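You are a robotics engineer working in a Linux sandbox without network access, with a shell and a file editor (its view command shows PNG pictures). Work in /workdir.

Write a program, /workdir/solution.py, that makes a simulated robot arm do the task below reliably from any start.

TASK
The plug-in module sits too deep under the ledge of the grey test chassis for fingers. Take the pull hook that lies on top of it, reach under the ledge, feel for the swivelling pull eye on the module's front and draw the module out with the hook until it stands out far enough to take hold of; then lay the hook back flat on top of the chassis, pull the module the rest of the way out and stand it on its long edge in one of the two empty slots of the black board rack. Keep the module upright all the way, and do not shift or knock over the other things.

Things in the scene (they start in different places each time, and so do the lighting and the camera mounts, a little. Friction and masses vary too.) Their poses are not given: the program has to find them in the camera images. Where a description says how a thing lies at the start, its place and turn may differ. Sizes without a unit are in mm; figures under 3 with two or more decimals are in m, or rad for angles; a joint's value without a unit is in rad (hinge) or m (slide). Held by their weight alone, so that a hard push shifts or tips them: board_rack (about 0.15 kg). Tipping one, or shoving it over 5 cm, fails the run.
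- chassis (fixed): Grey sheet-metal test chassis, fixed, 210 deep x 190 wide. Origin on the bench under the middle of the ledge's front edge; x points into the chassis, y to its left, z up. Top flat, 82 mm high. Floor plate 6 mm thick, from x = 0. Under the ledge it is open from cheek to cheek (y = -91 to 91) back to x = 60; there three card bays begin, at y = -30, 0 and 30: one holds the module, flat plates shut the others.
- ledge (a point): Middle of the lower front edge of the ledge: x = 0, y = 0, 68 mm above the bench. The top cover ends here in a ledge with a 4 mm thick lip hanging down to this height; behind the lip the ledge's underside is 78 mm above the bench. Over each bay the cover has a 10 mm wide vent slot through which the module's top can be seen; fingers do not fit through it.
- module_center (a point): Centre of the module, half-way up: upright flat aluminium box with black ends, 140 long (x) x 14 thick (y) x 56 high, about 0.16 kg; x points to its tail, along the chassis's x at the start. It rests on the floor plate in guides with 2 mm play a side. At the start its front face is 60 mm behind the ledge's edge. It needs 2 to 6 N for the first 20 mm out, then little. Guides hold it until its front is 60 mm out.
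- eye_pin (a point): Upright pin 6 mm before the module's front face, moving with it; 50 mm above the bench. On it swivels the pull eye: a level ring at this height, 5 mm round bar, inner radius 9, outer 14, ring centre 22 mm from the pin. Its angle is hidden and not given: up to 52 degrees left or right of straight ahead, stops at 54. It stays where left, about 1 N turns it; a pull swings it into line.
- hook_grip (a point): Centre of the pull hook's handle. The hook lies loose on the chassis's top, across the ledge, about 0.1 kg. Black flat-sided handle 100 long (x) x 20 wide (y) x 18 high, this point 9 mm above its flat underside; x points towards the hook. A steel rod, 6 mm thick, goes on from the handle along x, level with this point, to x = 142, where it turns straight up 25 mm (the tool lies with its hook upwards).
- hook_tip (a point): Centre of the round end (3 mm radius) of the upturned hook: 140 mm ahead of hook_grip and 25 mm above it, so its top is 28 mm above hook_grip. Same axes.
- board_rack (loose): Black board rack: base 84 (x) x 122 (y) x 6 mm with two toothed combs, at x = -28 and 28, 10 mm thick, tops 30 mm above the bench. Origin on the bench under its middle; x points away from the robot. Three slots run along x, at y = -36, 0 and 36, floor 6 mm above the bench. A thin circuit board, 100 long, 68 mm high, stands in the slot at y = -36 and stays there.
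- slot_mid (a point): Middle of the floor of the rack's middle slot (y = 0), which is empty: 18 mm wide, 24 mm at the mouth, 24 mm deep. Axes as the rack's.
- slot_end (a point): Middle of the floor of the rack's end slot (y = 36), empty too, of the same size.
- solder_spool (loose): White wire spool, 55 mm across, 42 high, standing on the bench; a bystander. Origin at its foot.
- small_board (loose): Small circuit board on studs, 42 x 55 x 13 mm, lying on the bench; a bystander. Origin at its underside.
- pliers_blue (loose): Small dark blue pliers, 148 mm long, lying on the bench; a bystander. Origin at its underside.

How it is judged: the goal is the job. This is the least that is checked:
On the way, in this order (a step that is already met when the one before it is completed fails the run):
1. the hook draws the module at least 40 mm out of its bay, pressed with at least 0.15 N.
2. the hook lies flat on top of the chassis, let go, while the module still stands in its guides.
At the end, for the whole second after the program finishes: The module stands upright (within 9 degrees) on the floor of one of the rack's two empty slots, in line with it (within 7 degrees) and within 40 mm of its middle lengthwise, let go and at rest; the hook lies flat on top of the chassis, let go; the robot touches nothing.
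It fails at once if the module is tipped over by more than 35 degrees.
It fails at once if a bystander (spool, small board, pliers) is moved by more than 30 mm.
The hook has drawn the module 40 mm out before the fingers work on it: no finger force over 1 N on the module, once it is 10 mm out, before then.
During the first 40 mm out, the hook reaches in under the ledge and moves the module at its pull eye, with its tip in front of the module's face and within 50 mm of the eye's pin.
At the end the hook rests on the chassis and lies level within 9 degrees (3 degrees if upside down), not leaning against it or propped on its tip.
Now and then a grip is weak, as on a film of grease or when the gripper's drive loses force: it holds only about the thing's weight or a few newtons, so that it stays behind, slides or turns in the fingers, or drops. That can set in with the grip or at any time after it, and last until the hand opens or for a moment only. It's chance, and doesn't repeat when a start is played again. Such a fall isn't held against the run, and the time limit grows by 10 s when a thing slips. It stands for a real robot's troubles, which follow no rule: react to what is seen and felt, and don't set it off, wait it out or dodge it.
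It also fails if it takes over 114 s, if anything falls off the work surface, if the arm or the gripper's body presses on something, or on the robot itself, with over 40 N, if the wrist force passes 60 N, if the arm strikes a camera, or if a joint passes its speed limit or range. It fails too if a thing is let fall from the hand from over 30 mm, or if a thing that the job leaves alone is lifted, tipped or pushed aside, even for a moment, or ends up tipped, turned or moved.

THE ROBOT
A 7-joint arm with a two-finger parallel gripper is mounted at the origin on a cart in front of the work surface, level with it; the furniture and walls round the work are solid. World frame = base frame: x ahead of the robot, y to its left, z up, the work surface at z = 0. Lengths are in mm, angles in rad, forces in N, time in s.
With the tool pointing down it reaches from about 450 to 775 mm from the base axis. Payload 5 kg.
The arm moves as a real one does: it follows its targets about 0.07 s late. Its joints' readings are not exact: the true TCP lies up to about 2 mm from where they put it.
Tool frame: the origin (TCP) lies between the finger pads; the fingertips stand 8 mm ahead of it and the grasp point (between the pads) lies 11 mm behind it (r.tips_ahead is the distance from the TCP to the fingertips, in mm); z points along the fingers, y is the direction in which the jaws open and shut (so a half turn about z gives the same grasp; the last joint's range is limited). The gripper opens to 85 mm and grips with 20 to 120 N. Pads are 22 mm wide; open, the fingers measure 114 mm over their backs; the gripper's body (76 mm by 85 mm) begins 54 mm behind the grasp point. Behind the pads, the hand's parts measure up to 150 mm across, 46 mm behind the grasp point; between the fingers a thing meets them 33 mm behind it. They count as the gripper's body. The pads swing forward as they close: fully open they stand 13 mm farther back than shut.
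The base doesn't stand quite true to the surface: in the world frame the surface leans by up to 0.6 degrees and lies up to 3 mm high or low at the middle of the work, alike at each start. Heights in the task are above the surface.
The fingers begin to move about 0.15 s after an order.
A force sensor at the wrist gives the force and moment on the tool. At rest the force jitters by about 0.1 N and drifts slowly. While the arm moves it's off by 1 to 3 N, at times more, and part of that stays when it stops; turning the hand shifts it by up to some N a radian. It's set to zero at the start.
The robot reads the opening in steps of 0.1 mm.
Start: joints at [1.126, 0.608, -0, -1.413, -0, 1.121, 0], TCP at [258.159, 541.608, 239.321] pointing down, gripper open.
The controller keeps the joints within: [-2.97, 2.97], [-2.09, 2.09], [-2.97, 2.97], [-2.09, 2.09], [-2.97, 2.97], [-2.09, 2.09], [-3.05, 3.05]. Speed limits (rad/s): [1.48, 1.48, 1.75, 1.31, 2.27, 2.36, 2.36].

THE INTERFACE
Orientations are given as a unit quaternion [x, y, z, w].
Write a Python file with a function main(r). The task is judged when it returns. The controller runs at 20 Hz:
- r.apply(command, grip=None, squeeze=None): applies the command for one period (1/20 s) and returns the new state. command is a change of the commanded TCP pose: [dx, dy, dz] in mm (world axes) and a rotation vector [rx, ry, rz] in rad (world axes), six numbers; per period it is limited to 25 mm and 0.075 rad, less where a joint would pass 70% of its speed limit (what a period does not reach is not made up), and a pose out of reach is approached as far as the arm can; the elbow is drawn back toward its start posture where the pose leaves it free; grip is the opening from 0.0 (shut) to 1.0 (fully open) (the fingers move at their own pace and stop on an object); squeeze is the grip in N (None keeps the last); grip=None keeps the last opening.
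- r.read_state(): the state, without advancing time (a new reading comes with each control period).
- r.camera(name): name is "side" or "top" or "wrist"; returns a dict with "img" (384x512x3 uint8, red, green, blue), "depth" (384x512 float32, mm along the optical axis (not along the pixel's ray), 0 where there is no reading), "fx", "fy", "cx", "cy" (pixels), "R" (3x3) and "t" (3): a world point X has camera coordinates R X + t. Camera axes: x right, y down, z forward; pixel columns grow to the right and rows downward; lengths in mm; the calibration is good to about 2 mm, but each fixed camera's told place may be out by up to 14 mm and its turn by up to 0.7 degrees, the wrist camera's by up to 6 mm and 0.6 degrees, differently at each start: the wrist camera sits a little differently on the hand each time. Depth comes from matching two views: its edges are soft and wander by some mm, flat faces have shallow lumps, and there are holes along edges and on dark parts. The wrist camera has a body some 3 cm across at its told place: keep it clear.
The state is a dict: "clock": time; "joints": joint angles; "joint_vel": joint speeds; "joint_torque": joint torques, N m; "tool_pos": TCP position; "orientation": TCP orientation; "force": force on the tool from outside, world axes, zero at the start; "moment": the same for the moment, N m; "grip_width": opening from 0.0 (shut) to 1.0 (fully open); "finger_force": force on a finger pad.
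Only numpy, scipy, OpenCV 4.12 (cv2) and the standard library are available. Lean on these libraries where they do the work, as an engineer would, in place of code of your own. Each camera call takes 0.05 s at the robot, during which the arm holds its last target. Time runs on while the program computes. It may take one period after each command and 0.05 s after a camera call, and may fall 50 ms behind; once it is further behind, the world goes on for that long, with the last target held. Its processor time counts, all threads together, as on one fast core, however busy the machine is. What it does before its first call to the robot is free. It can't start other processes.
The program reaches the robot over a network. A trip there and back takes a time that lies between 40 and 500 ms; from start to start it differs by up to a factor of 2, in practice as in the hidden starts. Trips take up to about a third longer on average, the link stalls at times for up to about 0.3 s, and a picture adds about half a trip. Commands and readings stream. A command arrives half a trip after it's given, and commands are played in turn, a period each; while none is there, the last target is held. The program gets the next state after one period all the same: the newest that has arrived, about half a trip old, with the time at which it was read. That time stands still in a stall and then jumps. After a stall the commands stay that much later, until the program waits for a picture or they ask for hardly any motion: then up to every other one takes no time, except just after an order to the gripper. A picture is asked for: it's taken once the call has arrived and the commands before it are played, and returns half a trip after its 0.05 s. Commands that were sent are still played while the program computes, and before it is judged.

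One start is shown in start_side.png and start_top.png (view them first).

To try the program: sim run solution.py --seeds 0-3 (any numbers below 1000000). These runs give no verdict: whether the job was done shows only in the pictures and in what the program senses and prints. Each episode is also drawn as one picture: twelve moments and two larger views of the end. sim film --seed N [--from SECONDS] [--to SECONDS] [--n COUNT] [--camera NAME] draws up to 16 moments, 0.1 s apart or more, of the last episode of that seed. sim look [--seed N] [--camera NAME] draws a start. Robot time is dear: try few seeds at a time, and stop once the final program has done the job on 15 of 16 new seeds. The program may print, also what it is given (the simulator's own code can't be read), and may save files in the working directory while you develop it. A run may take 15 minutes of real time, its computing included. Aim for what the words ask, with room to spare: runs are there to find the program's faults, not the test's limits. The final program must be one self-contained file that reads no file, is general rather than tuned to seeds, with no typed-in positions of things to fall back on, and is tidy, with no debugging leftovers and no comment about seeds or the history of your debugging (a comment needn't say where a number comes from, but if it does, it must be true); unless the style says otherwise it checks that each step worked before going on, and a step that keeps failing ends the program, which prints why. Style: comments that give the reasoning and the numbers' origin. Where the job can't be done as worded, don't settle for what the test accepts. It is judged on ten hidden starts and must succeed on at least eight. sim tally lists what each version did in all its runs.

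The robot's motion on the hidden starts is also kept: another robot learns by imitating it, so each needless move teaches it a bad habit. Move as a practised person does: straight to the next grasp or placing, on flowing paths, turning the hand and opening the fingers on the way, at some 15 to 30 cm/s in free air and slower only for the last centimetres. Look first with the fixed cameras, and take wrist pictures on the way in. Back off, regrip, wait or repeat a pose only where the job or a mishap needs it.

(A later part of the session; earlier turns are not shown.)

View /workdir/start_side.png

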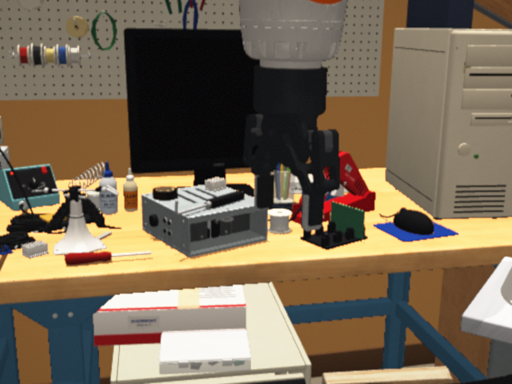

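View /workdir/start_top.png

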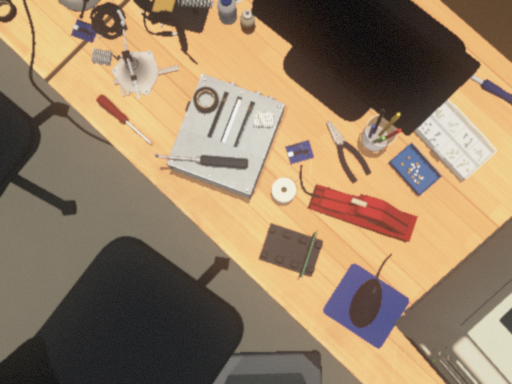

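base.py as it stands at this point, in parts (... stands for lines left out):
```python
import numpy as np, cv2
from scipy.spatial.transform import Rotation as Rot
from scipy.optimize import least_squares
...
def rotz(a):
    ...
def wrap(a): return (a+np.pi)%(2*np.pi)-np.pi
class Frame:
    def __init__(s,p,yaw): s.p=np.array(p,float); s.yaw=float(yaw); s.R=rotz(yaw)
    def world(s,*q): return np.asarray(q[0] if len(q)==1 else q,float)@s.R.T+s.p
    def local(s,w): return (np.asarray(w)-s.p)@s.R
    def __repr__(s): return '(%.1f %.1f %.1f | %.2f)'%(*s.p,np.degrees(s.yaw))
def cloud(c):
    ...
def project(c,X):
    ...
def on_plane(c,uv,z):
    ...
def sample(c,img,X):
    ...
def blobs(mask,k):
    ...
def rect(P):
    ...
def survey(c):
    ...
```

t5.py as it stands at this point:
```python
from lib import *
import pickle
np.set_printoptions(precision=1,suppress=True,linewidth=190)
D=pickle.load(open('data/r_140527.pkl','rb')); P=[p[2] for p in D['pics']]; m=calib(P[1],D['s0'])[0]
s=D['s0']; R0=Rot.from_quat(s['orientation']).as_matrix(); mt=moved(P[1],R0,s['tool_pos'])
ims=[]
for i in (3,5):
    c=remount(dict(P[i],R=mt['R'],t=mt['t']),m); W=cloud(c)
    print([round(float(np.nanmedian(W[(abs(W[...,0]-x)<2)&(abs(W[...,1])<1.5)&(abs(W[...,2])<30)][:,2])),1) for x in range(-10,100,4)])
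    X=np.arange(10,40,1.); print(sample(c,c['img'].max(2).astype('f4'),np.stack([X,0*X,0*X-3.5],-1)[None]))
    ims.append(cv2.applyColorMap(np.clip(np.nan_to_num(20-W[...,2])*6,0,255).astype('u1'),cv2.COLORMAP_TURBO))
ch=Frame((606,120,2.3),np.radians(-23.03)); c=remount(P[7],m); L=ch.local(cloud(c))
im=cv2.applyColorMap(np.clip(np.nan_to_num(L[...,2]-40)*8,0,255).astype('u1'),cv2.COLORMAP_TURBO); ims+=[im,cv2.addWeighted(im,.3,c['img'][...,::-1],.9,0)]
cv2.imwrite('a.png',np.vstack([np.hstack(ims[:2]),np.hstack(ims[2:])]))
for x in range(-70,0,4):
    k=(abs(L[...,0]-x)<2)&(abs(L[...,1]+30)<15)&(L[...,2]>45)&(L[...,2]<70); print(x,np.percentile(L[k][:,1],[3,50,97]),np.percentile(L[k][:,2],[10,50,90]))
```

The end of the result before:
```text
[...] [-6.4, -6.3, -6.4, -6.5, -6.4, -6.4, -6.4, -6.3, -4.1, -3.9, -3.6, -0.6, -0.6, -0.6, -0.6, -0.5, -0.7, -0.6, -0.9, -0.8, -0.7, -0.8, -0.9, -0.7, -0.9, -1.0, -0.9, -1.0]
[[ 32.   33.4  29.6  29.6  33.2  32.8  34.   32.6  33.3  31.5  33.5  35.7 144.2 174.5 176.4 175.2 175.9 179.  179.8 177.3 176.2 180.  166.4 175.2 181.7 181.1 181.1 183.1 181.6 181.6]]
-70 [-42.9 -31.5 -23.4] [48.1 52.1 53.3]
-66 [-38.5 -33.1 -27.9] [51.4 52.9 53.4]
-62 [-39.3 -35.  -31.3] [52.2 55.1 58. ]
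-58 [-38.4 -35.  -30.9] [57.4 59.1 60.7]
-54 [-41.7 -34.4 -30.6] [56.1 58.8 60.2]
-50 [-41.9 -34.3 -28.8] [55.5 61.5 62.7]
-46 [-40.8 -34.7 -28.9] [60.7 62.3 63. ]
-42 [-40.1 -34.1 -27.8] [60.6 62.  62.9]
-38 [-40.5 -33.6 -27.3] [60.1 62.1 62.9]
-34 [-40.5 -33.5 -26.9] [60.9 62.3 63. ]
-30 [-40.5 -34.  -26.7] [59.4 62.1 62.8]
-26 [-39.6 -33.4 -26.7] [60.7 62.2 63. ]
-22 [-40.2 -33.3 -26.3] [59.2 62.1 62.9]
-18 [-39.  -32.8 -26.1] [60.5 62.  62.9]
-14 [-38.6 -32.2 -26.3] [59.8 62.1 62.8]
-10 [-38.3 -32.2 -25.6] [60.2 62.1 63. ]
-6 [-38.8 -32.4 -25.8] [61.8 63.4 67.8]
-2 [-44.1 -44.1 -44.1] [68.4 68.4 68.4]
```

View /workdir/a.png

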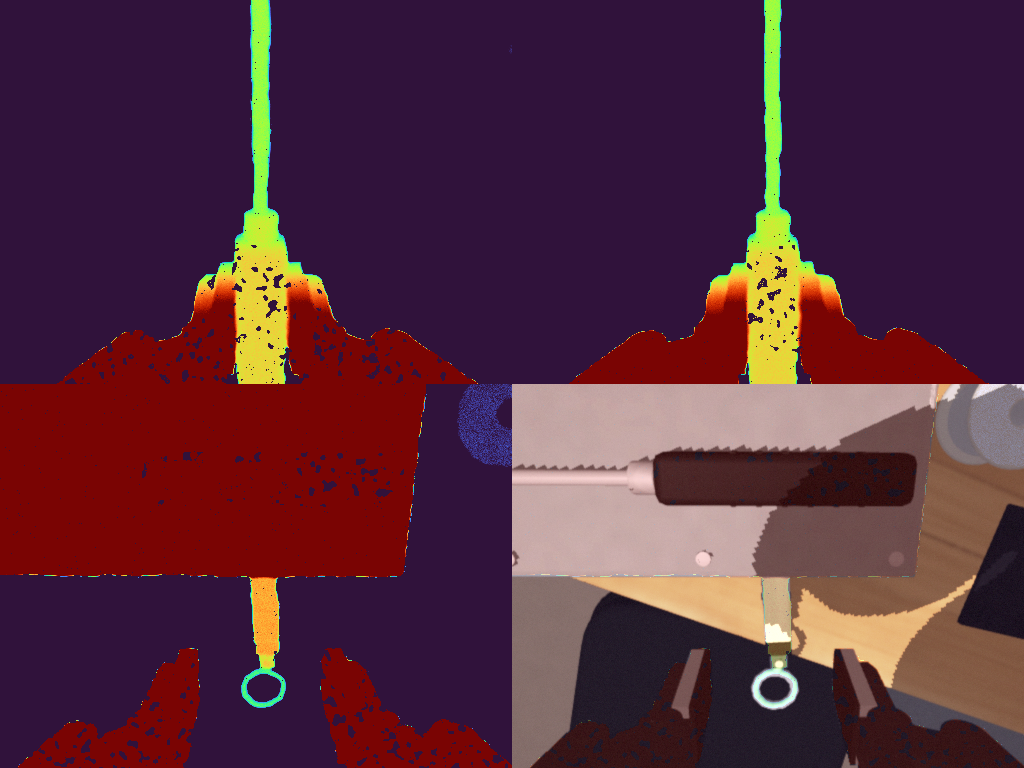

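```bash
cd /workdir; cat > solution.py <<'E'
"""Draw the plug-in module out of the chassis with the pull hook and stand it in the rack.

The top camera finds the chassis, the hook and the rack roughly; wrist pictures taken on
the way in place them to about a millimetre.  The arm is stiff (about 20 N/mm, measured by
touching the lid) and readings come some 0.3 s late, so no force guard could stop a fast
collision in time: clearances come from the pictures, and touch is used where the pictures
cannot help, at the pull eye under the ledge.

Lengths are in mm, angles in rad, forces in N, moments in N m.  Sizes of things are those
of the task description unless a comment says otherwise.
"""
from collections import namedtuple

import cv2
import numpy as np
from scipy.optimize import least_squares
from scipy.spatial.transform import Rotation

# Chassis (x into it from the ledge's edge), module and rack.
LID_DEEP, LID_WIDE, LID_Z = 210.0, 190.0, 82.0
FLOOR_Z = 6.0                 # the chassis's floor plate and the rack's slot floor alike
BAYS = (-30.0, 0.0, 30.0)
FACE_HOME = 60.0              # x of the module's front face at the start
FACE_OUT = -52.0              # drawn out: 8 short of where the guides let go
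FACE_ENOUGH = -38.0           # from here on the pads find 23 mm of module beside the ledge
MODULE_LONG, MODULE_THICK, MODULE_HIGH = 140.0, 14.0, 56.0
SLOT_Y = 36.0                 # the end slot: farthest from the board that stays in the rack

# Hook (origin at the handle's centre).
HANDLE_LONG, HANDLE_WIDE, HANDLE_HIGH = 100.0, 20.0, 18.0
TIP_X, TIP_TOP = 140.0, 28.0

# Heights of the hook's top under the ledge.  The eye's bar fills 47.5 to 52.5.
TOP_UNDER = 42.0              # 5.5 below the eye, rod 5 above the floor plate
TOP_SWEEP = 55.0              # the straight part of the upright meets the bar
TOP_HOOKED = 61.0             # 8.5 through the eye, 7 below the ledge's lip
TOP_TRAVEL = 141.0            # the handle's underside passes 22 above the lid

# Grips.
HOOK_GRIP_X = 15.0            # near the centre of mass, so that a weak grip has little to turn it
HOOK_GRIP_Z = 2.5             # TCP above the handle's centre: fingertips 3.5 above its support
MODULE_GRIP_Z = 37.0          # TCP above the module's underside: fingertips 5 above the combs
LEDGE_CLEAR = -26.0           # x of the TCP that keeps the finger links off the ledge
CARRY_Z = 50.0                # the module's underside passes 8 above the spool, 20 above the combs
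OPEN_MM = 44.0                # 12 to spare on either side of the handle
FULL_OPEN_MM = 85.0
FIRM, GENTLE = 60.0, 20.0     # gentle for setting down: a thing slides before the wrist is overloaded

# Motion.
DT = 0.05
FAST = 260.0                  # mm/s; keeps the joints under the controller's 70 % limit
ACCEL = 700.0                 # mm/s^2
YAW_ARM = 190.0               # 1 rad of turn counts as this much path: 1.4 rad/s at FAST
NEAREST = 428.0               # from the base axis; the elbow's range ends at about 410
TRIES = 4


class Failure(Exception):
    """The job cannot go on."""


class Mishap(Exception):
    """A step went wrong in a way that another try may put right."""


# ---------------------------------------------------------------------------- geometry

def wrap(angle):
    return (angle + np.pi) % (2 * np.pi) - np.pi


class Frame:
    """A level frame: origin p and turn yaw about the vertical."""

    def __init__(self, p, yaw):
        self.p, self.yaw = np.array(p, float), wrap(yaw)
        self.R = Rotation.from_euler("z", yaw).as_matrix()

    def world(self, local):
        return np.asarray(local, float) @ self.R.T + self.p

    def local(self, world):
        return (np.asarray(world, float) - self.p) @ self.R

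    def child(self, local, turn=0.0):
        return Frame(self.world(local), self.yaw + turn)


class Picture:
    """Colour and depth images with a camera pose: X has camera coordinates R X + t."""

    def __init__(self, raw, R=None, t=None):
        self.raw, self.img, self.depth = raw, raw["img"], raw["depth"]
        self.f = np.array([raw["fx"], raw["fy"]])
        self.c = np.array([raw["cx"], raw["cy"]])
        self.R = np.asarray(raw["R"] if R is None else R)
        self.t = np.asarray(raw["t"] if t is None else t)
        self.eye = -self.R.T @ self.t

    def in_frame(self, R, p):
        """The same picture, with points counted in the frame of axes R and origin p."""
        return Picture(self.raw, self.R @ R, self.t + self.R @ p)

    def remounted(self, error):
        """The camera shifted by error[:3] and turned by error[3:], in its own axes."""
        turn = Rotation.from_rotvec(error[3:]).as_matrix()
        return Picture(self.raw, turn @ self.R, turn @ (self.t - error[:3]))

    def project(self, points):
        q = np.asarray(points) @ self.R.T + self.t
        return q[..., :2] / q[..., 2:] * self.f + self.c

    def rays(self, pixels):
        xy = (pixels - self.c) / self.f
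        return np.concatenate([xy, np.ones_like(xy[..., :1])], -1) @ self.R

    def on_plane(self, pixels, z):
        rays = self.rays(pixels)
        return self.eye + rays * (z - self.eye[2]) / rays[..., 2:]

    def cloud(self):
        """The point seen in each pixel, NaN where there is no depth."""
        rows, cols = self.depth.shape
        pixels = np.stack(np.meshgrid(np.arange(cols), np.arange(rows)), -1)
        return self.eye + self.rays(pixels) * np.where(self.depth > 0, self.depth, np.nan)[..., None]

    def sample(self, image, points):
        return sample_pixels(image, self.project(points))

    def pixels_across(self, size, z):
        """Roughly how many pixels a size at height z covers."""
        return int(size * self.f[0] / (self.eye[2] - z)) | 1

    def brightness(self):
        return cv2.max(cv2.max(self.img[..., 0], self.img[..., 1]), self.img[..., 2]).astype(np.float32)

    def greyness(self):
        """High on grey and black, low on the orange bench, and hardly changed by shadows."""
        red, blue = self.img[..., 0].astype(np.float32), self.img[..., 2].astype(np.float32)
        return (blue - red) / (blue + red + 20)


def sample_pixels(image, pixels):
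    pixels = pixels.astype(np.float32)
    return cv2.remap(image, pixels[..., 0], pixels[..., 1], cv2.INTER_LINEAR,
                     borderMode=cv2.BORDER_CONSTANT, borderValue=np.nan)


def grid(xs, ys, z):
    x, y = np.meshgrid(xs, ys)
    return np.stack([x, y, np.full(x.shape, z)], -1)


def fit_plane(points, tolerances):
    """(a, b, c) of the dominant plane z = a x + b y + c."""
    A = np.c_[points[:, :2], np.ones(len(points))]
    plane = np.array([0, 0, np.median(points[:, 2])])
    for tolerance in tolerances:
        near = np.abs(A @ plane - points[:, 2]) < tolerance
        plane = np.linalg.lstsq(A[near], points[near, 2], rcond=None)[0]
    return plane


def height_over(plane, points):
    return points[..., 2] - points[..., :2] @ plane[:2] - plane[2]


def blobs(mask, thinnest, gap=3):
    """Pixels (u, v) of each region of the mask, gaps closed and thin parts removed."""
    mask = cv2.morphologyEx(mask.astype(np.uint8), cv2.MORPH_CLOSE, np.ones((gap, gap), np.uint8))
    disc = cv2.getStructuringElement(cv2.MORPH_ELLIPSE, (thinnest, thinnest))
    count, labels, stats, _ = cv2.connectedComponentsWithStats(cv2.morphologyEx(mask, cv2.MORPH_OPEN, disc))
    for i in range(1, count):
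        u, v, width, height, area = stats[i]
        if area > 60:
            yield np.argwhere(labels[v:v + height, u:u + width] == i)[:, ::-1] + (u, v)


def at_pixels(image, pixels):
    return image[pixels[:, 1], pixels[:, 0]]


def bounding_box(points):
    """Centre frame (x along the long side, either way), length and width of level points."""
    centre, (length, width), angle = cv2.minAreaRect(points[:, :2].astype(np.float32))
    if length < width:
        length, width, angle = width, length, angle + 90
    return Frame([*centre, points[0, 2]], np.radians(angle)), length, width


def facing_away(frame):
    """The frame or its half turn, whichever points away from the robot."""
    return frame if frame.R[:2, 0] @ frame.p[:2] > 0 else frame.child((0, 0, 0), np.pi)


def best(candidates, worst_misfit, name):
    """The thing with the least misfit among (misfit, thing) pairs."""
    candidates = [c for c in candidates if c[0] < worst_misfit]
    if not candidates:
        raise Failure(f"cannot find the {name}")
    return min(candidates, key=lambda c: c[0])[1]


# ---------------------------------------------------------------------------- edge fitting

def find_edges(picture, image, edges, reach, least_step, spacing):
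    """Look up to reach pixels across each model edge for the steepest fall of the image.

    An edge is (start, end, outward direction).  Returns the model points, the pixels found
    for them and the edge's normal in the image at each.
    """
    offsets = np.arange(-reach - 1, reach + 1.01, 0.5)
    found = []
    for start, end, outward in np.array(edges, float):
        points = np.linspace(start, end, max(3, int(np.linalg.norm(end - start) / spacing)))
        pixels = picture.project(points)
        along = pixels[-1] - pixels[0]
        normal = np.array([along[1], -along[0]]) / np.linalg.norm(along)
        normal *= np.sign(normal @ (picture.project(start + outward) - pixels[0]))
        profile = sample_pixels(image, pixels[:, None] + offsets[:, None] * normal)
        fall = profile[:, :-4] - profile[:, 4:]
        good = np.isfinite(fall).all(1)
        fall = np.nan_to_num(fall)
        peak, step = fall.argmax(1), fall.max(1)
        good &= (peak > 0) & (peak < fall.shape[1] - 1) & (step > least_step)
        # The centroid of the peak's upper half places the edge to a fraction of a pixel.
        weight = np.clip(fall - step[:, None] / 2, 0, None)
        weight *= np.abs(np.arange(fall.shape[1]) - peak[:, None]) <= 4
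        shift = weight @ offsets[2:-2] / (weight.sum(1) + 1e-9)
        found.append(np.c_[points, pixels + shift[:, None] * normal, np.tile(normal, (len(points), 1))][good])
    found = np.concatenate(found)
    return found[:, :3], found[:, 3:5], found[:, 5:]


def box_outline(eye, xs, ys, height):
    """Edges (near, far, right, left) of a box's silhouette as seen from eye.

    Where the camera sees a side face, the silhouette is that face's lower edge.
    """
    edges = []
    for x, out in zip(xs, (-1, 1)):
        z = 0 if out * (eye[0] - x) > 0 else height
        edges.append(((x, ys[0] + 5, z), (x, ys[1] - 5, z), (out, 0, 0)))
    for y, out in zip(ys, (-1, 1)):
        z = 0 if out * (eye[1] - y) > 0 else height
        edges.append(((xs[0] + 5, y, z), (xs[1] - 5, y, z), (0, out, 0)))
    return edges


def fit_outline(picture, image, frame, edges, reach, least_step, z_doubt=1e-3):
    """Move the frame until its edges lie on the image's; also returns how many points agree."""
    points, pixels, normals = find_edges(picture.in_frame(frame.R, frame.p), image, edges, reach, least_step, 3.0)

    def moved(q):
        return frame.child((q[0], q[1], q[2] * z_doubt), q[3] / 100)

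    def misfit(q):
        across = ((picture.project(moved(q).world(points)) - pixels) * normals).sum(1)
        return np.r_[across, q * (0.02, 0.02, 1, 0.02)]

    fit = least_squares(misfit, np.zeros(4), loss="soft_l1" if reach > 4 else "cauchy", f_scale=0.7)
    return moved(fit.x), int((np.abs(fit.fun[:-4]) < 1.5).sum())


# ---------------------------------------------------------------------------- top camera

def survey(top):
    """Rough frames of the chassis, the hook and the rack.

    The camera's told pose is out by up to 14 mm, so heights are taken from the bench as it
    sees it, and the frames are later shifted together onto the wrist camera's chassis.
    """
    cloud, bright = top.cloud(), top.brightness()
    sparse = cloud[::4, ::4].reshape(-1, 3)
    bench = fit_plane(sparse[np.abs(sparse[:, 2]) < 35], (12, 6, 4, 3))
    height = height_over(bench, cloud)

    def bench_under(pixels):
        return np.nanmedian(at_pixels(cloud[..., 2], pixels) - at_pixels(height, pixels))

    lids = []
    for pixels in blobs(np.abs(height - LID_Z - 5) < 28, 11, gap=7):
        box, length, width = bounding_box(top.on_plane(pixels, bench_under(pixels) + LID_Z))
        lids.append((abs(length - LID_DEEP) + abs(width - LID_WIDE), (box, pixels)))
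    box, lid_pixels = best(lids, 35, "chassis")
    chassis = facing_away(box).child((-LID_DEEP / 2, 0, -LID_Z))

    # The handle is the one dark patch on the lid that is wider than the vents and the tape roll's wall.
    on_lid = np.zeros(bright.shape, np.uint8)
    on_lid[lid_pixels[:, 1], lid_pixels[:, 0]] = 1
    on_lid = cv2.dilate(on_lid, np.ones((9, 9), np.uint8)) > 0
    handles = []
    for pixels in blobs(on_lid & (bright < 0.55 * np.median(bright[on_lid])), 7, gap=1):
        box, length, width = bounding_box(top.on_plane(pixels, chassis.p[2] + LID_Z + HANDLE_HIGH))
        handles.append((abs(length - HANDLE_LONG) + 2 * abs(width - HANDLE_WIDE), box))
    handle = best(handles, 50, "hook")

    def rod_contrast(hook):
        across = top.sample(bright, hook.world(grid(np.arange(60, 130, 2), np.arange(-12, 13), 0))).mean(1)
        return np.abs(across[5:-5] - (across[:-10] + across[10:]) / 2).max()

    hook = max((handle.child((0, 0, -HANDLE_HIGH / 2), turn) for turn in (0, np.pi)), key=rod_contrast)

    # The rack is the low, dark, colourless plate with a green board in it.
    red, green, blue = top.img.astype(np.float32).transpose(2, 0, 1)
    board = (green > 1.2 * red) & (green > 1.05 * blue) & (green > 40)
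    black = (bright < 0.55 * np.median(bright[np.abs(height) < 3])) & (blue < 1.4 * red + 8) & (red < 1.35 * blue + 8)
    racks = []
    for pixels in blobs((black | board) & ~(height > 80) & ~(height < -25), 7):
        board_pixels = pixels[at_pixels(board, pixels)]
        if len(board_pixels) >= 15:
            box, length, width = bounding_box(top.on_plane(pixels, bench_under(pixels) + FLOOR_Z))
            board_side = np.sign(box.local(top.on_plane(board_pixels, box.p[2] + 40).mean(0))[0])
            racks.append((abs(length - 122) + abs(width - 84), box.child((0, 0, -FLOOR_Z), board_side * np.pi / 2)))
    return chassis, hook, best(racks, 45, "rack")


# ---------------------------------------------------------------------------- wrist camera

def mount_error(picture):
    """How far the wrist camera sits from its told place, from a picture in the tool frame.

    Each fully open pad shows a light strip on its side face.  The strips' width and spacing
    were measured in wrist pictures, their tips' z by comparing pictures with touches on the lid.
    """
    side_x, inner, outer, tip_z = 11.0, 44.35, 49.45, -9.0
    edges = []
    for s in (-1, 1):
        edges += [((side_x, s * inner, tip_z - 2), (side_x, s * inner, tip_z - 30), (0, -s, 0)),
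                  ((side_x, s * outer, tip_z - 9), (side_x, s * outer, tip_z - 30), (0, s, 0)),
                  ((side_x, s * (inner + 1), tip_z), (side_x, s * (outer - 1.5), tip_z), (0, 0, 2))]
    grey = picture.img.astype(np.float32).mean(2)

    # Try every shift within 8 mm for the best contrast across the edges, then refine.
    points = np.concatenate([np.linspace(start, end, 5) for start, end, _ in edges])
    outward = 1.3 * np.repeat([edge[2] for edge in edges], 5, axis=0)
    shifts = np.stack(np.meshgrid(*[np.arange(-8.0, 9)] * 3), -1).reshape(-1, 1, 3)
    contrast = picture.sample(grey, points - outward - shifts) - picture.sample(grey, points + outward - shifts)
    error = np.r_[picture.R @ shifts[np.nan_to_num(contrast).mean(1).argmax(), 0], 0, 0, 0]
    expected = np.array([4, 4, 4, 0.005, 0.005, 0.005])       # within the told 6 mm and 0.6 degrees
    for reach in (4, 2.5):
        points, pixels, normals = find_edges(picture.remounted(error), grey, edges, reach, 25, 0.7)

        def misfit(e):
            return np.r_[2 * ((picture.remounted(e).project(points) - pixels) * normals).sum(1), e / expected]

        error = least_squares(misfit, error, loss="soft_l1", x_scale=expected).x
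    if len(points) < 80:
        raise Failure("cannot see the finger pads in the wrist picture")
    return error


def locate_chassis(picture, guess):
    """The chassis's frame and the y of the bay that holds the module."""
    cloud = picture.in_frame(guess.R, guess.p).cloud()
    sparse = cloud[::2, ::3].reshape(-1, 3)
    sparse = sparse[(np.abs(sparse - (LID_DEEP / 2, 0, LID_Z)) < (90, 80, 30)).all(1)]
    if len(sparse) < 500:
        raise Failure("the chassis is not where the top camera saw it")
    lid = fit_plane(sparse, (4, 2, 1.2))
    over_lid = height_over(lid, cloud).astype(np.float32)
    chassis = guess.child((0, 0, lid @ (40, 0, 1) - LID_Z))

    # Depth edges are unmistakable but soft, so they only lead to the colour edges.  The
    # lid's apparent size then gives its height better than the depth does (0.3 against 1 mm
    # in the touch tests, where the outline came out 0.5 mm inside the nominal one).
    xs, ys = (0.5, LID_DEEP - 0.5), (0.5 - LID_WIDE / 2, LID_WIDE / 2 - 0.5)
    is_lid = cv2.medianBlur(np.clip(np.nan_to_num(over_lid, nan=-8) / 8 + 1, 0, 1), 5)
    is_lid[cv2.dilate((over_lid > 6).astype(np.uint8), np.ones((7, 7), np.uint8)) > 0] = np.nan
    for reach in (32, 8):
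        chassis, _ = fit_outline(picture, is_lid, chassis, box_outline((1, 0), xs, ys, LID_Z), reach, 0.4)
    outline, grey = box_outline(chassis.local(picture.eye), xs, ys, LID_Z), picture.greyness()
    for reach, z_doubt in ((6, 1e-3), (4, 2.0), (3, 2.0)):
        chassis, agreeing = fit_outline(picture, grey, chassis, outline, reach, 0.08, z_doubt)
    if agreeing < 60:
        raise Failure("the chassis's outline does not fit the wrist picture")

    # Through its vent the module's top shows 20 below the lid; an empty bay is much deeper.
    def share_of_module(y):
        vent = chassis.world(grid(np.arange(90, 160), y + np.arange(-3, 4), LID_Z))
        depth = picture.sample(over_lid, vent)
        return np.mean(np.abs(depth + 18) < 5)

    return chassis, [share_of_module(y) for y in BAYS]


def vent_brightness(top, chassis):
    """Brightness in each vent, as a share of the brightest: the module's top is bare aluminium."""
    bright = top.brightness()
    vents = [top.sample(bright, chassis.world(grid(np.arange(90, 160), y + np.arange(-2, 3), LID_Z - 10))).mean()
             for y in BAYS]
    return np.array(vents) / max(vents)


def locate_hook(picture, chassis):
    """The frame of the hook lying on the lid or on the bench, or None."""
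    picture = picture.in_frame(chassis.R, chassis.p)
    cloud, bright = picture.cloud(), picture.brightness()
    dark_hole = (picture.depth == 0) & (bright < 60)            # black things often give no depth
    for support in (LID_Z, 0.0):
        top_z = support + HANDLE_HIGH
        level = np.abs(cloud[..., 2] - top_z) < 5
        rod = cloud[np.abs(cloud[..., 2] - (top_z - 6.5)) < 4]
        for pixels in blobs(level | dark_hole, picture.pixels_across(11, top_z)):
            shade = np.median(at_pixels(bright, pixels))
            if shade > 100 or at_pixels(level, pixels).mean() < 0.3:
                continue
            pixels = pixels[at_pixels(bright, pixels) < 1.6 * shade + 15]       # without the ferrule
            box, length, width = bounding_box(picture.on_plane(pixels, top_z - 1))
            if not (70 < length < 118 and 15 < width < 28):
                continue
            near = box.local(rod)
            along = near[np.abs(near[:, 1]) < 6, 0]
            ahead, behind = (np.sum(np.abs(s * along - length / 2 - 35) < 25) for s in (1, -1))
            if max(ahead, behind) > 40:
                # Count from the rod's end of the handle, as the other may be out of the picture.
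                box = box.child((0, 0, 0), 0 if ahead > behind else np.pi)
                centre = box.world(((length - HANDLE_LONG) / 2, 0, 0))
                return chassis.child((*centre[:2], support + HANDLE_HIGH / 2), box.yaw)
    return None


def locate_module(picture, chassis):
    """The frame at the foot of the upright module's front face, or None if none of it shows."""
    picture = picture.in_frame(chassis.R, chassis.p)
    cloud = picture.cloud()
    outside = (cloud[..., 0] < -4) | (np.abs(cloud[..., 1]) > LID_WIDE / 2 + 4)
    top = outside & (np.abs(cloud[..., 2] - MODULE_HIGH - 4) < 8)
    for pixels in blobs(top, picture.pixels_across(10, MODULE_HIGH), gap=5):    # without the eye's bracket
        points = at_pixels(cloud, pixels)
        points = points[np.isfinite(points[:, 2])]
        top_z = np.median(points[:, 2])
        box, length, width = bounding_box(picture.on_plane(pixels, top_z))
        if 10 < width < 21 and 22 < length < MODULE_LONG + 15:
            return facing_away(chassis.child(box.p, box.yaw)).child((-length / 2, 0, -MODULE_HIGH))
    return None


def locate_rack(picture, guess):
    """The rack's frame, from the three edges of its base that the board does not hide."""
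    grey, rack = picture.greyness(), guess
    for reach in (24, 8, 3):
        near, far, _, left = box_outline(rack.local(picture.eye), (-42, 42), (-30, 61), FLOOR_Z)
        rack, agreeing = fit_outline(picture, grey, rack, (near, far, left), reach, 0.15)
    if agreeing < 35:
        raise Failure("the rack's outline does not fit the wrist picture")
    return rack


def midline(picture):
    """(x, z) of what a picture in the tool frame shows in the plane between the fingers."""
    points = picture.cloud()[:, 200:320].reshape(-1, 3)
    points = points[(np.abs(points[:, 1]) < 1.8) & (points[:, 0] > -5) & (np.abs(points[:, 2]) < 60)]
    return points[:, ::2]


def fit_line(x, z):
    """(slope, z at x = 0), little swayed by stray points."""
    dx, dz, x0, z0 = cv2.fitLine(np.c_[x, z].astype(np.float32), cv2.DIST_HUBER, 0.5, 0.01, 0.01).ravel()
    return dz / dx, z0 - x0 * dz / dx


def hook_in_hand(picture):
    """How far the tip is ahead of the TCP and how far below its proper height, or None."""
    x, z = midline(picture).T
    if len(x) < 200:
        return None
    # The handle ends where black turns to steel: the threshold between the two shades.
    shade = picture.sample(picture.brightness(), np.stack([x, 0 * x, z], -1)[None])[0]
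    black = shade < np.sqrt(np.nanpercentile(shade, 3) * np.nanpercentile(shade, 90))
    order = np.argsort(x)
    handle_end = x[order][np.cumsum(np.where(black[order], 1, -1)).argmax()]
    # Take off the handle's half height and the rod's radius to get the hook's axis; the
    # ferrule in between (about 10 long in the pictures) is left out.
    clear = (x < handle_end - 4) | (x > handle_end + 14)
    slope, axis_z = fit_line(x[clear], (z + np.where(x < handle_end, HANDLE_HIGH / 2, 3))[clear])
    ahead = handle_end + TIP_X - HANDLE_LONG / 2
    return ahead, axis_z + slope * ahead - HOOK_GRIP_Z


def module_in_hand(picture):
    """The module's droop (rad) and how far it has sunk between the pads, or None."""
    x, z = midline(picture).T
    clear = (x > 15) & (x < 85)
    if clear.sum() < 200:
        return None
    slope, top_z = fit_line(x[clear], z[clear])
    return np.arctan(slope), top_z + MODULE_HIGH - MODULE_GRIP_Z


# ---------------------------------------------------------------------------- motion

# A straight stretch to a TCP position and hand yaw; its far corner is rounded over blend mm.
Leg = namedtuple("Leg", "p yaw speed blend")


def leg(frame, local, speed=FAST, blend=0.0):
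    p = frame.world(local)
    bearing = np.arctan2(p[1], p[0])            # the last joint is centred when the hand points outward
    return Leg(p, bearing + wrap(frame.yaw - bearing), speed, blend)


def trajectory(start, legs):
    """Poses (x, y, z, yaw), one per period, through the legs and from rest to rest."""
    scale = np.array([1, 1, 1, YAW_ARM])
    corners = [start * scale] + [np.r_[l.p, l.yaw] * scale for l in legs]
    points, limits = [corners[0][None]], [[0.0]]
    for i, l in enumerate(legs):
        here, corner = points[-1][-1], corners[i + 1]
        after = corners[min(i + 2, len(legs))]
        before_len, after_len = np.linalg.norm(corner - here) + 1e-9, np.linalg.norm(after - corner) + 1e-9
        cut = min(l.blend, before_len, after_len * (1 if i == len(legs) - 2 else 0.5))
        enter, leave = corner + (here - corner) * cut / before_len, corner + (after - corner) * cut / after_len
        line = np.linspace(here, enter, int(2 * before_len) + 2)
        t = np.linspace(0, 1, int(3 * cut) + 2)[:, None]
        points += [line, (1 - t) ** 2 * enter + 2 * t * (1 - t) * corner + t ** 2 * leave]
        limits += [np.full(len(line), l.speed), np.where(t[:, 0] < 0.5, l.speed, legs[min(i + 1, len(legs) - 1)].speed)]
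    points, limits = np.concatenate(points), np.concatenate(limits)
    distinct = np.r_[True, np.linalg.norm(np.diff(points, axis=0), axis=1) > 1e-4]
    points, limits = points[distinct], limits[distinct]
    if len(points) < 3:
        return points[-1:] / scale

    # The fastest speeds that keep to ACCEL in the bends, in speeding up and in slowing down.
    steps = np.diff(points, axis=0)
    ds = np.linalg.norm(steps, axis=1)
    bend = 2 * np.linalg.norm(np.diff(steps / ds[:, None], axis=0), axis=1) / (ds[1:] + ds[:-1])
    squared = np.minimum(limits ** 2, np.r_[0, ACCEL / (bend + 1e-9), 0])
    gain = 2 * ACCEL * np.r_[0, np.cumsum(ds)]
    squared = np.minimum.accumulate(squared - gain) + gain
    squared = np.minimum.accumulate((squared + gain)[::-1])[::-1] - gain
    speed = np.sqrt(np.maximum(squared, 0))
    times = np.r_[0, np.cumsum(2 * ds / (speed[1:] + speed[:-1]))]
    ticks = np.linspace(0, times[-1], int(np.ceil(times[-1] / DT)) + 1)[1:]
    return np.stack([np.interp(ticks, times, column) for column in points.T], 1) / scale


class Arm:
    """The robot with its hand pointing down; pose is the commanded (x, y, z, yaw)."""

    def __init__(self, robot):
        self.robot, self.state = robot, robot.read_state()
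        axes = Rotation.from_quat(self.state["orientation"]).as_matrix()
        self.pose = np.r_[self.state["tool_pos"], np.arctan2(axes[1, 0], axes[0, 0])]
        self.squeeze, self.held_width, self.orders = FIRM, 0.0, {}
        self.mount = self.in_tool = None

    def calibrate_camera(self):
        axes = Rotation.from_quat(self.state["orientation"]).as_matrix()
        told = Picture(self.robot.camera("wrist")).in_frame(axes, self.state["tool_pos"])
        self.mount = mount_error(told)
        self.in_tool = told.remounted(self.mount)

    def look(self):
        """One wrist picture, in the world frame and in the tool frame."""
        raw = self.robot.camera("wrist")
        return Picture(raw).remounted(self.mount), Picture(raw, self.in_tool.R, self.in_tool.t)

    def frame(self):
        return Frame(self.pose[:3], self.pose[3])

    def width(self):
        return self.state["grip_width"] * FULL_OPEN_MM

    def step(self, pose=None):
        change = np.zeros(4) if pose is None else pose - self.pose
        self.state = self.robot.apply([*change[:3], 0, 0, change[3]], **self.orders)
        self.pose, self.orders = self.pose + change, {}

    def wait(self, seconds):
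        for _ in range(round(seconds / DT)):
            self.step()

    def move(self, *legs, stop_if=None):
        """Follow the legs.  If stop_if gives a reason, brake along the path and return it."""
        poses = trajectory(self.pose, legs)
        for i, pose in enumerate(poses):
            self.step(pose)
            reason = stop_if and stop_if()
            if reason:
                for ahead in (0.7, 1.1, 1.25):
                    self.step(np.array([np.interp(i + ahead, np.arange(len(poses)), c) for c in poses.T]))
                return reason
        return None

    def set_squeeze(self, force):
        """Goes out with the next command, as does an opening."""
        self.squeeze = self.orders["squeeze"] = force

    def open(self):
        self.orders["grip"] = OPEN_MM / FULL_OPEN_MM

    def release(self):
        self.open()
        self.wait(0.35)             # 0.15 s until the fingers move, 0.2 s to get clear

    def grasp(self, width):
        """Close on a thing of that width and report whether the fingers stopped on it."""
        self.orders["grip"] = 0.0
        self.set_squeeze(FIRM)
        self.held_width, last = width, np.inf
        for _ in range(round(2.0 / DT)):
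            self.step()
            if self.state["finger_force"] > 0.7 * FIRM and abs(self.width() - last) < 1 or self.width() < 2:
                break
            last = self.width()
        return abs(self.width() - width) < 4

    def lost(self):
        return "it left the fingers" if self.width() < self.held_width - 5 else None

    def slipping(self):
        return self.lost() or ("the grip went weak" if self.state["finger_force"] < 0.5 * self.squeeze else None)


# ---------------------------------------------------------------------------- the job

class Job:
    def __init__(self, robot):
        self.arm = Arm(robot)
        self.chassis = self.rack = self.bay = None
        self.hook = None            # where the hook was last seen lying
        self.module = None          # foot of the module's front face, once it shows
        self.rest = None            # where the hook is laid back
        self.tip_ahead = None       # of the TCP, while the hook is held
        self.face = FACE_HOME       # the module's face is at this x or deeper in

    def run(self):
        self.find_things()
        for _ in range(TRIES + 1):
            if self.attempt(self.hook_work):
                break
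            self.search_hook()
        else:
            raise Failure("the work with the hook keeps going wrong")
        for _ in range(TRIES):
            if self.attempt(self.module_work):
                return
            self.search_module()
        raise Failure("the module cannot be got into the rack")

    @staticmethod
    def attempt(work):
        try:
            work()
        except Mishap as mishap:
            print(f"mishap: {mishap}")
            return False
        return True

    def find_things(self):
        top = Picture(self.arm.robot.camera("top"))
        self.arm.calibrate_camera()
        rough, hook, rack = survey(top)
        self.arm.open()
        self.arm.move(self.hook_viewpoint(Frame([*hook.p[:2], LID_Z + HANDLE_HIGH / 2], hook.yaw)))
        picture, _ = self.arm.look()
        self.chassis, in_vents = locate_chassis(picture, rough)
        self.bay = BAYS[np.argmax(in_vents + vent_brightness(top, rough))]
        self.rack = self.chassis.child((*rough.local(rack.p)[:2], 0), rack.yaw - rough.yaw)
        self.hook = locate_hook(picture, self.chassis)
        if self.hook is None:
            raise Failure("cannot find the hook in the wrist picture")
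        # The hook goes back across the ledge as it lay, behind the hand that takes the
        # module (38 past LEDGE_CLEAR) and with its handle in that hand's picture.
        side = np.sign(wrap(self.hook.yaw - self.chassis.yaw))
        self.rest = self.chassis.child((45, self.bay / 2 - 30 * side, LID_Z + HANDLE_HIGH / 2), side * np.pi / 2)

    # ------------------------------------------------------------------------ hook

    @staticmethod
    def hook_viewpoint(hook):
        """From here the wrist camera sees the whole hook, and most of the lid around it."""
        return leg(hook, (45, 0, max(112, LID_Z + 60 - hook.p[2])))

    def tip(self, x, y, top, speed=FAST, blend=0.0):
        """The leg that takes the hook's top to (x, y) of the chassis, pointing into it."""
        return leg(self.chassis, (x - self.tip_ahead, y, top - TIP_TOP + HOOK_GRIP_Z), speed, blend)

    def tip_now(self, measured=False):
        hand = Frame(self.arm.state["tool_pos"] if measured else self.arm.pose[:3], self.arm.pose[3])
        return self.chassis.local(hand.world((self.tip_ahead, 0, TIP_TOP - HOOK_GRIP_Z)))

    def on_lid(self, hook):
        return self.chassis.local(hook.p)[2] > LID_Z

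    def module_stands_out(self):
        return self.module is not None and self.chassis.local(self.module.p)[0] < FACE_ENOUGH

    def hook_work(self):
        """Get the module standing out and the hook lying on the lid, whichever is still to do."""
        if not self.module_stands_out():
            self.take_hook()
            self.draw_module()
            self.lay_hook(self.unhook())
        elif not self.on_lid(self.hook):
            self.take_hook()
            self.lay_hook(self.lift_hook())
        self.view_module()
        if self.hook is None or not self.on_lid(self.hook):
            raise Mishap("the hook does not lie on the lid")
        if not self.module_stands_out():
            raise Mishap("the module does not stand out far enough")

    def take_hook(self):
        # Hold the handle farther forward if the pull would else end too near the robot.
        for grip_x in np.arange(HOOK_GRIP_X, 38, 2):
            self.tip_ahead = TIP_X - grip_x
            if np.hypot(*self.tip(FACE_OUT - 34, self.bay, 0).p[:2]) > NEAREST:
                break
        above = max(35, self.arm.pose[2] - self.hook.p[2] - 75)
        self.arm.move(leg(self.hook, (grip_x, 0, above), 220, 25), leg(self.hook, (grip_x, 0, 25), 220, 5),
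                      leg(self.hook, (grip_x, 0, HOOK_GRIP_Z), 100))
        if not self.arm.grasp(HANDLE_WIDE):
            self.arm.release()
            raise Mishap("the fingers missed the handle")

    def lift_hook(self):
        """Legs from where the hook lay up to travelling height, out from under the ledge first."""
        hand, (x, y, top) = self.arm.frame(), self.tip_now()
        legs = []
        if not self.on_lid(self.hook) and x > -15 and abs(y) < LID_WIDE / 2:
            legs.append(leg(hand, (0, 0, TOP_UNDER - top), 80, 3))
            hand, top = hand.child((-x - 28, 0, TOP_UNDER - top)), TOP_UNDER
            legs.append(leg(hand, (0, 0, 0), 150, 10))
        return legs + [leg(hand, (0, 0, TOP_TRAVEL - top), 180, 22)]

    def carry_hook(self, *legs, also=lambda: None):
        reason = self.arm.move(*legs, stop_if=lambda: self.arm.slipping() or also())
        if reason:
            self.give_up_hook(reason)

    def check_hook(self):
        """Measure the hook in the hand; a slide along the handle can be allowed for, a tilt not."""
        seen = hook_in_hand(self.arm.look()[1])
        if seen is None or abs(seen[1]) > 3.5 or abs(seen[0] - self.tip_ahead) > 12:
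            self.give_up_hook("it has shifted in the fingers")
        self.tip_ahead = seen[0]

    def draw_module(self):
        # Come in beside the eye, which reaches 31 to either side, on the side away from the
        # rack if the bay is next to it.
        rack_side = np.sign(self.chassis.local(self.rack.p)[1])
        side = -rack_side if self.bay * rack_side > 0 else rack_side
        beside, outside = self.bay + 40 * side, min(-28, self.face - 25)
        if self.on_lid(self.hook) or self.tip_now()[0] < -15:
            self.carry_hook(*self.lift_hook(), self.tip(outside, beside, TOP_TRAVEL, FAST, 45),
                            self.tip(outside, beside, TOP_SWEEP, 220))
        else:
            self.carry_hook(*self.lift_hook()[:-1], self.tip(outside, beside, TOP_SWEEP, 150))
        self.check_hook()
        way_in = self.feel_face(beside) if self.face < FACE_HOME else []
        face = self.face

        # The eye's angle is unknown, so feel across its whole swing with the upright.  The
        # stroke slants outward to push square to the swing, and ends 17 (the eye's radius
        # and the rod's) from where the eye's centre is at 45 degrees.  The eye is then
        # between 45 and 52 degrees, short of its stop and known to 2 mm, wherever it was.
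        sweep = [self.tip(face - 15, beside, TOP_SWEEP, 150, 8),
                 self.tip(face - 27, self.bay + 0.5 * side, TOP_SWEEP, 70, 1)]
        # Dip under the bar and come up through the ring, 22 from the pin at 46 degrees.
        eye_x, eye_y = face - 21.3, self.bay - 15.8 * side
        hook_in = [self.tip(face - 28, self.bay + 3 * side, TOP_UNDER, 70, 3),
                   self.tip(eye_x, eye_y, TOP_UNDER, 70, 3),
                   self.tip(eye_x, eye_y, TOP_HOOKED, 50, 4)]
        # Swing the eye into line and pull; the tip then runs 34 before the face (pin 6,
        # ring 22, play 6).  The pull is slow until the late readings can tell how it goes.
        start = face - 34
        pull = [self.tip(face - 31, self.bay - 8 * side, TOP_HOOKED, 50, 8),
                self.tip(face - 40, self.bay, TOP_HOOKED, 50, 8),
                self.tip(max(start - 48, FACE_OUT - 33), self.bay, TOP_HOOKED, 50),
                self.tip(FACE_OUT - 34, self.bay, TOP_HOOKED, 140)]

        # The module needs 2 N or more for 20 mm, then little.  That fall in drag proves the
        # catch: a missed eye gives no drag, a slipping handle an even one.
        tight, loose = [], []

        def no_breakaway():
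            x, _, top = self.tip_now(measured=True)
            out = FACE_HOME - 34 - x
            if top < TOP_HOOKED - 2 or face < FACE_HOME - 5:
                return None
            if 7 < out < 16:
                tight.append(self.drag())
            elif out > 27 and len(loose) < 3:
                loose.append(self.drag())
                if len(loose) == 3 and tight and np.median(tight) - np.median(loose) < 0.45:
                    return "the module was not felt to come loose"
            return None

        reason = self.arm.move(*way_in, *sweep, *hook_in, *pull,
                               stop_if=lambda: self.arm.slipping() or no_breakaway())
        self.face = min(face, self.tip_now()[0] + 34)
        if reason:
            self.give_up_hook(reason)
        self.check_hook()

    def drag(self):
        """Force on the hook's tip along the chassis's x, plus an offset.

        The moment is much steadier than the force reading; the sensor sits about 0.16 m
        above the eye (the ratio of the two in recorded pulls).
        """
        return -(self.arm.state["moment"] @ self.chassis.R[:, 1]) / 0.16

    def feel_face(self, beside):
        """Find a module that an earlier try may have moved, and return legs to beside it.

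        The tip creeps in below the eye until it is felt to push the module.  Felt or not,
        the face is then at the tip, as the creep ends where the face is at home.
        """
        start = self.face - 12
        self.carry_hook(self.tip(self.tip_now()[0], beside, TOP_UNDER, 100, 5),
                        self.tip(min(start, self.tip_now()[0]), self.bay, TOP_UNDER, 150, 10),
                        self.tip(start, self.bay, TOP_UNDER, 120))
        self.arm.wait(0.5)
        free = self.drag()
        self.arm.move(self.tip(FACE_HOME - 5, self.bay, TOP_UNDER, 25),
                      stop_if=lambda: self.arm.lost() or free - self.drag() > 0.6)
        touched = self.tip_now()[0] + 3
        self.face = touched if touched < FACE_HOME - 2.5 else FACE_HOME
        return [self.tip(self.face - 15, self.bay, TOP_UNDER, 100, 5),
                self.tip(self.face - 22, beside, TOP_UNDER, 120, 4),
                self.tip(self.face - 22, beside, TOP_SWEEP, 80, 4)]

    def unhook(self):
        """Legs that ease the pull, dip out of the eye and rise beside it, away from the robot."""
        x = FACE_OUT - 29
        y = max((self.bay - 32, self.bay + 32), key=lambda y: np.hypot(*self.tip(x, y, 0).p[:2]))
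        return [self.tip(x, self.bay, TOP_HOOKED, 70, 3), self.tip(x, self.bay, TOP_UNDER - 1, 90, 3),
                self.tip(x, y, TOP_UNDER - 1, 150, 12), self.tip(x, y, TOP_TRAVEL + 5, FAST, 55)]

    def lay_hook(self, way):
        """Take the hook along the way to its resting place and let go.

        A weak grip is no reason to stop here: the lid is where it would be put down anyway.
        """
        grip_x = TIP_X - self.tip_ahead
        legs = [*way, leg(self.rest, (grip_x, 0, 34), FAST, 22), leg(self.rest, (grip_x, 0, 12), 120, 2),
                leg(self.rest, (grip_x, 0, HOOK_GRIP_Z + 0.7), 45)]

        def watch():
            if self.arm.squeeze > GENTLE and np.linalg.norm(self.arm.pose[:3] - legs[-1].p) < 35:
                self.arm.set_squeeze(GENTLE)
            return self.arm.lost()

        reason = self.arm.move(*legs, stop_if=watch)
        self.arm.release()
        if reason:
            raise Mishap(f"carrying the hook back, {reason}")

    def give_up_hook(self, reason):
        """Put down a hook that is badly held, if it is still held, so as to take it afresh."""
        seen = hook_in_hand(self.arm.look()[1])
        self.arm.step()
        if seen is not None and not self.arm.lost():
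            self.tip_ahead = seen[0]
            self.arm.set_squeeze(GENTLE)
            hand, (x, y, top) = self.arm.frame(), self.tip_now()
            lying = HANDLE_HIGH / 2 + TIP_TOP + 1
            if self.chassis.local(hand.p)[0] > 20:
                self.arm.move(leg(hand, (0, 0, LID_Z + lying - top), 40), stop_if=self.arm.lost)
            elif top > LID_Z + lying + 10:
                self.lay_hook([])
            else:
                # The bench ends close before the chassis.  With the tip well inside, on the
                # rack's side and clear of the module, the handle's weight is over the bench.
                spot = 48 * np.sign(self.chassis.local(self.rack.p)[1])
                self.arm.move(self.tip(x, y, TOP_UNDER, 100, 3), self.tip(x, spot, TOP_UNDER, 100, 8),
                              self.tip(45, spot, TOP_UNDER, 100, 3), self.tip(45, spot, lying, 30),
                              stop_if=self.arm.lost)
        self.arm.release()
        raise Mishap(f"holding the hook, {reason}")

    def rise(self, z):
        """The leg straight up to at least z above the bench."""
        return leg(self.arm.frame(), (0, 0, max(1, self.chassis.p[2] + z - self.arm.pose[2])), 200, 20)

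    def search_hook(self):
        """Look for the hook: where the hand let go, then before the ledge, then on the lid."""
        hand = self.arm.frame()
        here = Frame([*hand.p[:2], self.chassis.p[2]], hand.yaw)
        z = LID_Z + (110 if self.chassis.local(hand.p)[0] > -30 else 70)
        for view in (leg(here, (15, 0, z)), leg(self.chassis, (-90, 0, 210)), self.hook_viewpoint(self.rest)):
            self.arm.move(self.rise(LID_Z + 50), view)
            picture, _ = self.arm.look()
            self.hook = locate_hook(picture, self.chassis)
            self.module = locate_module(picture, self.chassis) or self.module
            if self.hook is not None:
                return
        raise Failure("the hook is nowhere to be seen")

    # ------------------------------------------------------------------------ module

    def view_module(self):
        """From above the module's grasp, check both that it stands out and that the hook lies."""
        self.arm.move(self.rise(LID_Z + 45), leg(self.chassis, (LEDGE_CLEAR, self.bay, LID_Z + 50)))
        picture, _ = self.arm.look()
        self.hook, self.module = locate_hook(picture, self.chassis), locate_module(picture, self.chassis)

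    def search_module(self):
        hand = self.arm.frame()
        here = Frame([*hand.p[:2], self.chassis.p[2]], hand.yaw)
        self.arm.move(self.rise(100), leg(here, (45, 0, 170)))
        self.module = locate_module(self.arm.look()[0], self.chassis)
        if self.module is None:
            raise Failure("the module no longer stands upright where it was let go")

    def module_work(self):
        grip_x = self.take_module()
        self.carry_module(grip_x)
        self.seat_module(grip_x)

    def take_module(self):
        """Grip as near the middle as the ledge allows; returns how far behind the face."""
        x, y, z = self.chassis.local(self.module.p)
        if x + MODULE_LONG > FACE_HOME and abs(y - self.bay) < 10:
            # It sits a little askew in its guides, so close on the bay's line, which straightens it.
            self.module = self.chassis.child((x, self.bay, FLOOR_Z))
        grip_x = MODULE_LONG / 2 if abs(y) > LID_WIDE / 2 + 45 else min(MODULE_LONG / 2, LEDGE_CLEAR - x)
        self.arm.move(leg(self.module, (grip_x, 0, MODULE_HIGH + 45), 220, 15),
                      leg(self.module, (grip_x, 0, MODULE_HIGH + 5), 220, 3),
                      leg(self.module, (grip_x, 0, MODULE_GRIP_Z), 110))
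        if not self.arm.grasp(MODULE_THICK):
            self.arm.release()
            raise Mishap("the fingers missed the module")
        return grip_x

    def slot(self, grip_x):
        """The hand's frame with the module in the slot, moved outward if need be to be in reach."""
        for shift in range(0, 22, 2):
            hand = self.rack.child((grip_x - MODULE_LONG / 2 + shift, SLOT_Y, FLOOR_Z + MODULE_GRIP_Z))
            if np.hypot(*hand.p[:2]) > NEAREST:
                break
        return hand

    def carry_module(self, grip_x):
        """Out of the chassis and to just beside the point above the slot, in one movement."""
        tail_ahead = MODULE_LONG - grip_x
        over_slot = self.slot(grip_x).child((0, 8, CARRY_Z - FLOOR_Z))
        x, y, z = self.chassis.local(self.arm.frame().world((tail_ahead, 0, -MODULE_GRIP_Z)))
        end_x, end_y, _ = self.chassis.local(over_slot.world((tail_ahead, 0, 0)))
        side, clear_x, clear_y = np.sign(end_y), -14, LID_WIDE / 2 + 25

        def tail(x, y, z, speed, blend):
            return leg(self.chassis, (x - tail_ahead, y, z + MODULE_GRIP_Z), speed, blend)

        if x > clear_x and abs(y) < LID_WIDE / 2:
            # Once out of the guides, bear toward the rack, where the bench reaches farther.
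            legs = [tail(min(x, 45), y, FLOOR_Z + 0.7, 150, 8)]
            x, y = clear_x, side * min(side * y + 25, 60) if x > 45 else y
            legs += [tail(x, y, FLOOR_Z + 1.5, 150, 6), tail(x - 3, y + 12 * side, CARRY_Z, 180, 18)]
        else:
            legs = [leg(self.arm.frame(), (0, 0, CARRY_Z - z), 150, 15)]
        if end_x > clear_x and abs(y) < clear_y:
            legs.append(tail(clear_x - 3, side * clear_y, CARRY_Z, 200, 30))      # round the chassis's corner
        reason = self.arm.move(*legs, leg(over_slot, (0, 0, 0), 200), stop_if=self.arm.slipping)
        if reason:
            self.give_up_module(reason, grip_x)

    def give_up_module(self, reason, grip_x):
        """Stand a badly held module on the bench or the floor plate, so as to take it afresh."""
        self.arm.set_squeeze(GENTLE)
        hand = self.arm.frame()
        z = self.chassis.local(hand.p)[2] - MODULE_GRIP_Z
        if z > FLOOR_Z + 3:
            self.arm.move(leg(hand, (0, 0, 1 - z), 60), stop_if=self.arm.lost)
        self.arm.release()
        raise Mishap(f"holding the module, {reason}")

    def seat_module(self, grip_x):
        picture, in_tool = self.arm.look()
        self.rack = locate_rack(picture, self.rack)
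        seen = module_in_hand(in_tool)
        slot = self.slot(grip_x)
        self.arm.set_squeeze(GENTLE)
        # The combs' tops are 24 above the slot's floor: be in line 6 before that.
        self.arm.move(leg(slot, (0, 0, 36), 120, 6), leg(slot, (0, 0, 8), 80, 1), leg(slot, (0, 0, 0), 35),
                      stop_if=self.arm.lost)
        self.arm.release()
        self.arm.move(leg(slot, (0, 0, 60), 180))
        self.module = locate_module(self.arm.look()[0], self.chassis)
        if self.module is None:
            raise Mishap("the module is not to be seen in the rack")
        _, y, z = self.rack.local(self.module.p)
        print('final',seen,self.rack.local(self.module.p),np.degrees(wrap(self.module.yaw - self.rack.yaw)))
        if abs(y - SLOT_Y) > 6 or abs(z - FLOOR_Z) > 4 or abs(wrap(self.module.yaw - self.rack.yaw)) > 0.1:
            raise Mishap("the module does not stand in the slot")


def main(r):
    try:
        Job(r).run()
    except Failure as failure:
        print(f"stopped: {failure}")
    else:
        print("done: the module stands in the rack and the hook lies on the chassis")
E
cat > t6.py <<'E'
from solution import *
import solution as S, pickle,glob,time
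np.set_printoptions(precision=2,suppress=True,linewidth=170)
Frame.__repr__=lambda s:'(%.1f %.1f %.1f | %.2f)'%(*s.p,np.degrees(s.yaw))
def setup(top,w,s):
    R=Rotation.from_quat(s['orientation']).as_matrix(); told=Picture(w).in_frame(R,s['tool_pos']); m=mount_error(told)
    return survey(Picture(top)),m,told.remounted(m)
if __name__=='__main__':
  for f in sorted(glob.glob('data/e1_*')):
    D=pickle.load(open(f,'rb')); w={n:(c,p,s) for n,c,p,s in D['w']}; t=time.process_time()
    (c0,h0,r0),m,it=setup(D['top'],w['start'][0],w['start'][2]); t1=time.process_time(); p=Picture(w['hover'][0]).remounted(m)
    ch,v=locate_chassis(p,c0); hk=locate_hook(p,ch); t2=time.process_time()
    rk=ch.child((*c0.local(r0.p)[:2],0),r0.yaw-c0.yaw)
    print(f,'%.2f %.2f'%(t1-t,t2-t1),m[:3],ch,np.array(v),vent_brightness(Picture(D['top']),c0),hk,rk,locate_rack(Picture(w['rack'][0]).remounted(m),rk))
  D=pickle.load(open('data/r_140527.pkl','rb')); P=[p[2] for p in D['pics']]
  (c0,h0,r0),m,it=setup(P[0],P[1],D['s0']); ch,v=locate_chassis(Picture(P[2]).remounted(m),c0)
  for i in (3,4,5): print(hook_in_hand(Picture(P[i],it.R,it.t)))
  p=Picture(P[7]).remounted(m); print(ch.local(locate_hook(p,ch).p),ch.local(locate_module(p,ch).p))
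E
python3 t6.py
```

```text
data/e1_13875.pkl 0.06 0.05 [-0.94  2.69 -4.76] (643.4 139.1 2.4 | -21.68) [0.13 0.77 0.15] [0.56 1.   0.43] (670.7 103.3 93.4 | 81.77) (495.1 -44.9 2.4 | -34.88) (497.5 -49.2 2.4 | -33.69)
Traceback (most recent call last):
  File "/workdir/t6.py", line 14, in <module>
    print(f,'%.2f %.2f'%(t1-t,t2-t1),m[:3],ch,np.array(v),vent_brightness(Picture(D['top']),c0),hk,rk,locate_rack(Picture(w['rack'][0]).remounted(m),rk))
                                                                                                      ~~~~~~~~~~~^^^^^^^^^^^^^^^^^^^^^^^^^^^^^^^^^^^^^^^
  File "/workdir/solution.py", line 446, in locate_rack
    raise Failure("the rack's outline does not fit the wrist picture")
solution.Failure: the rack's outline does not fit the wrist picture
```

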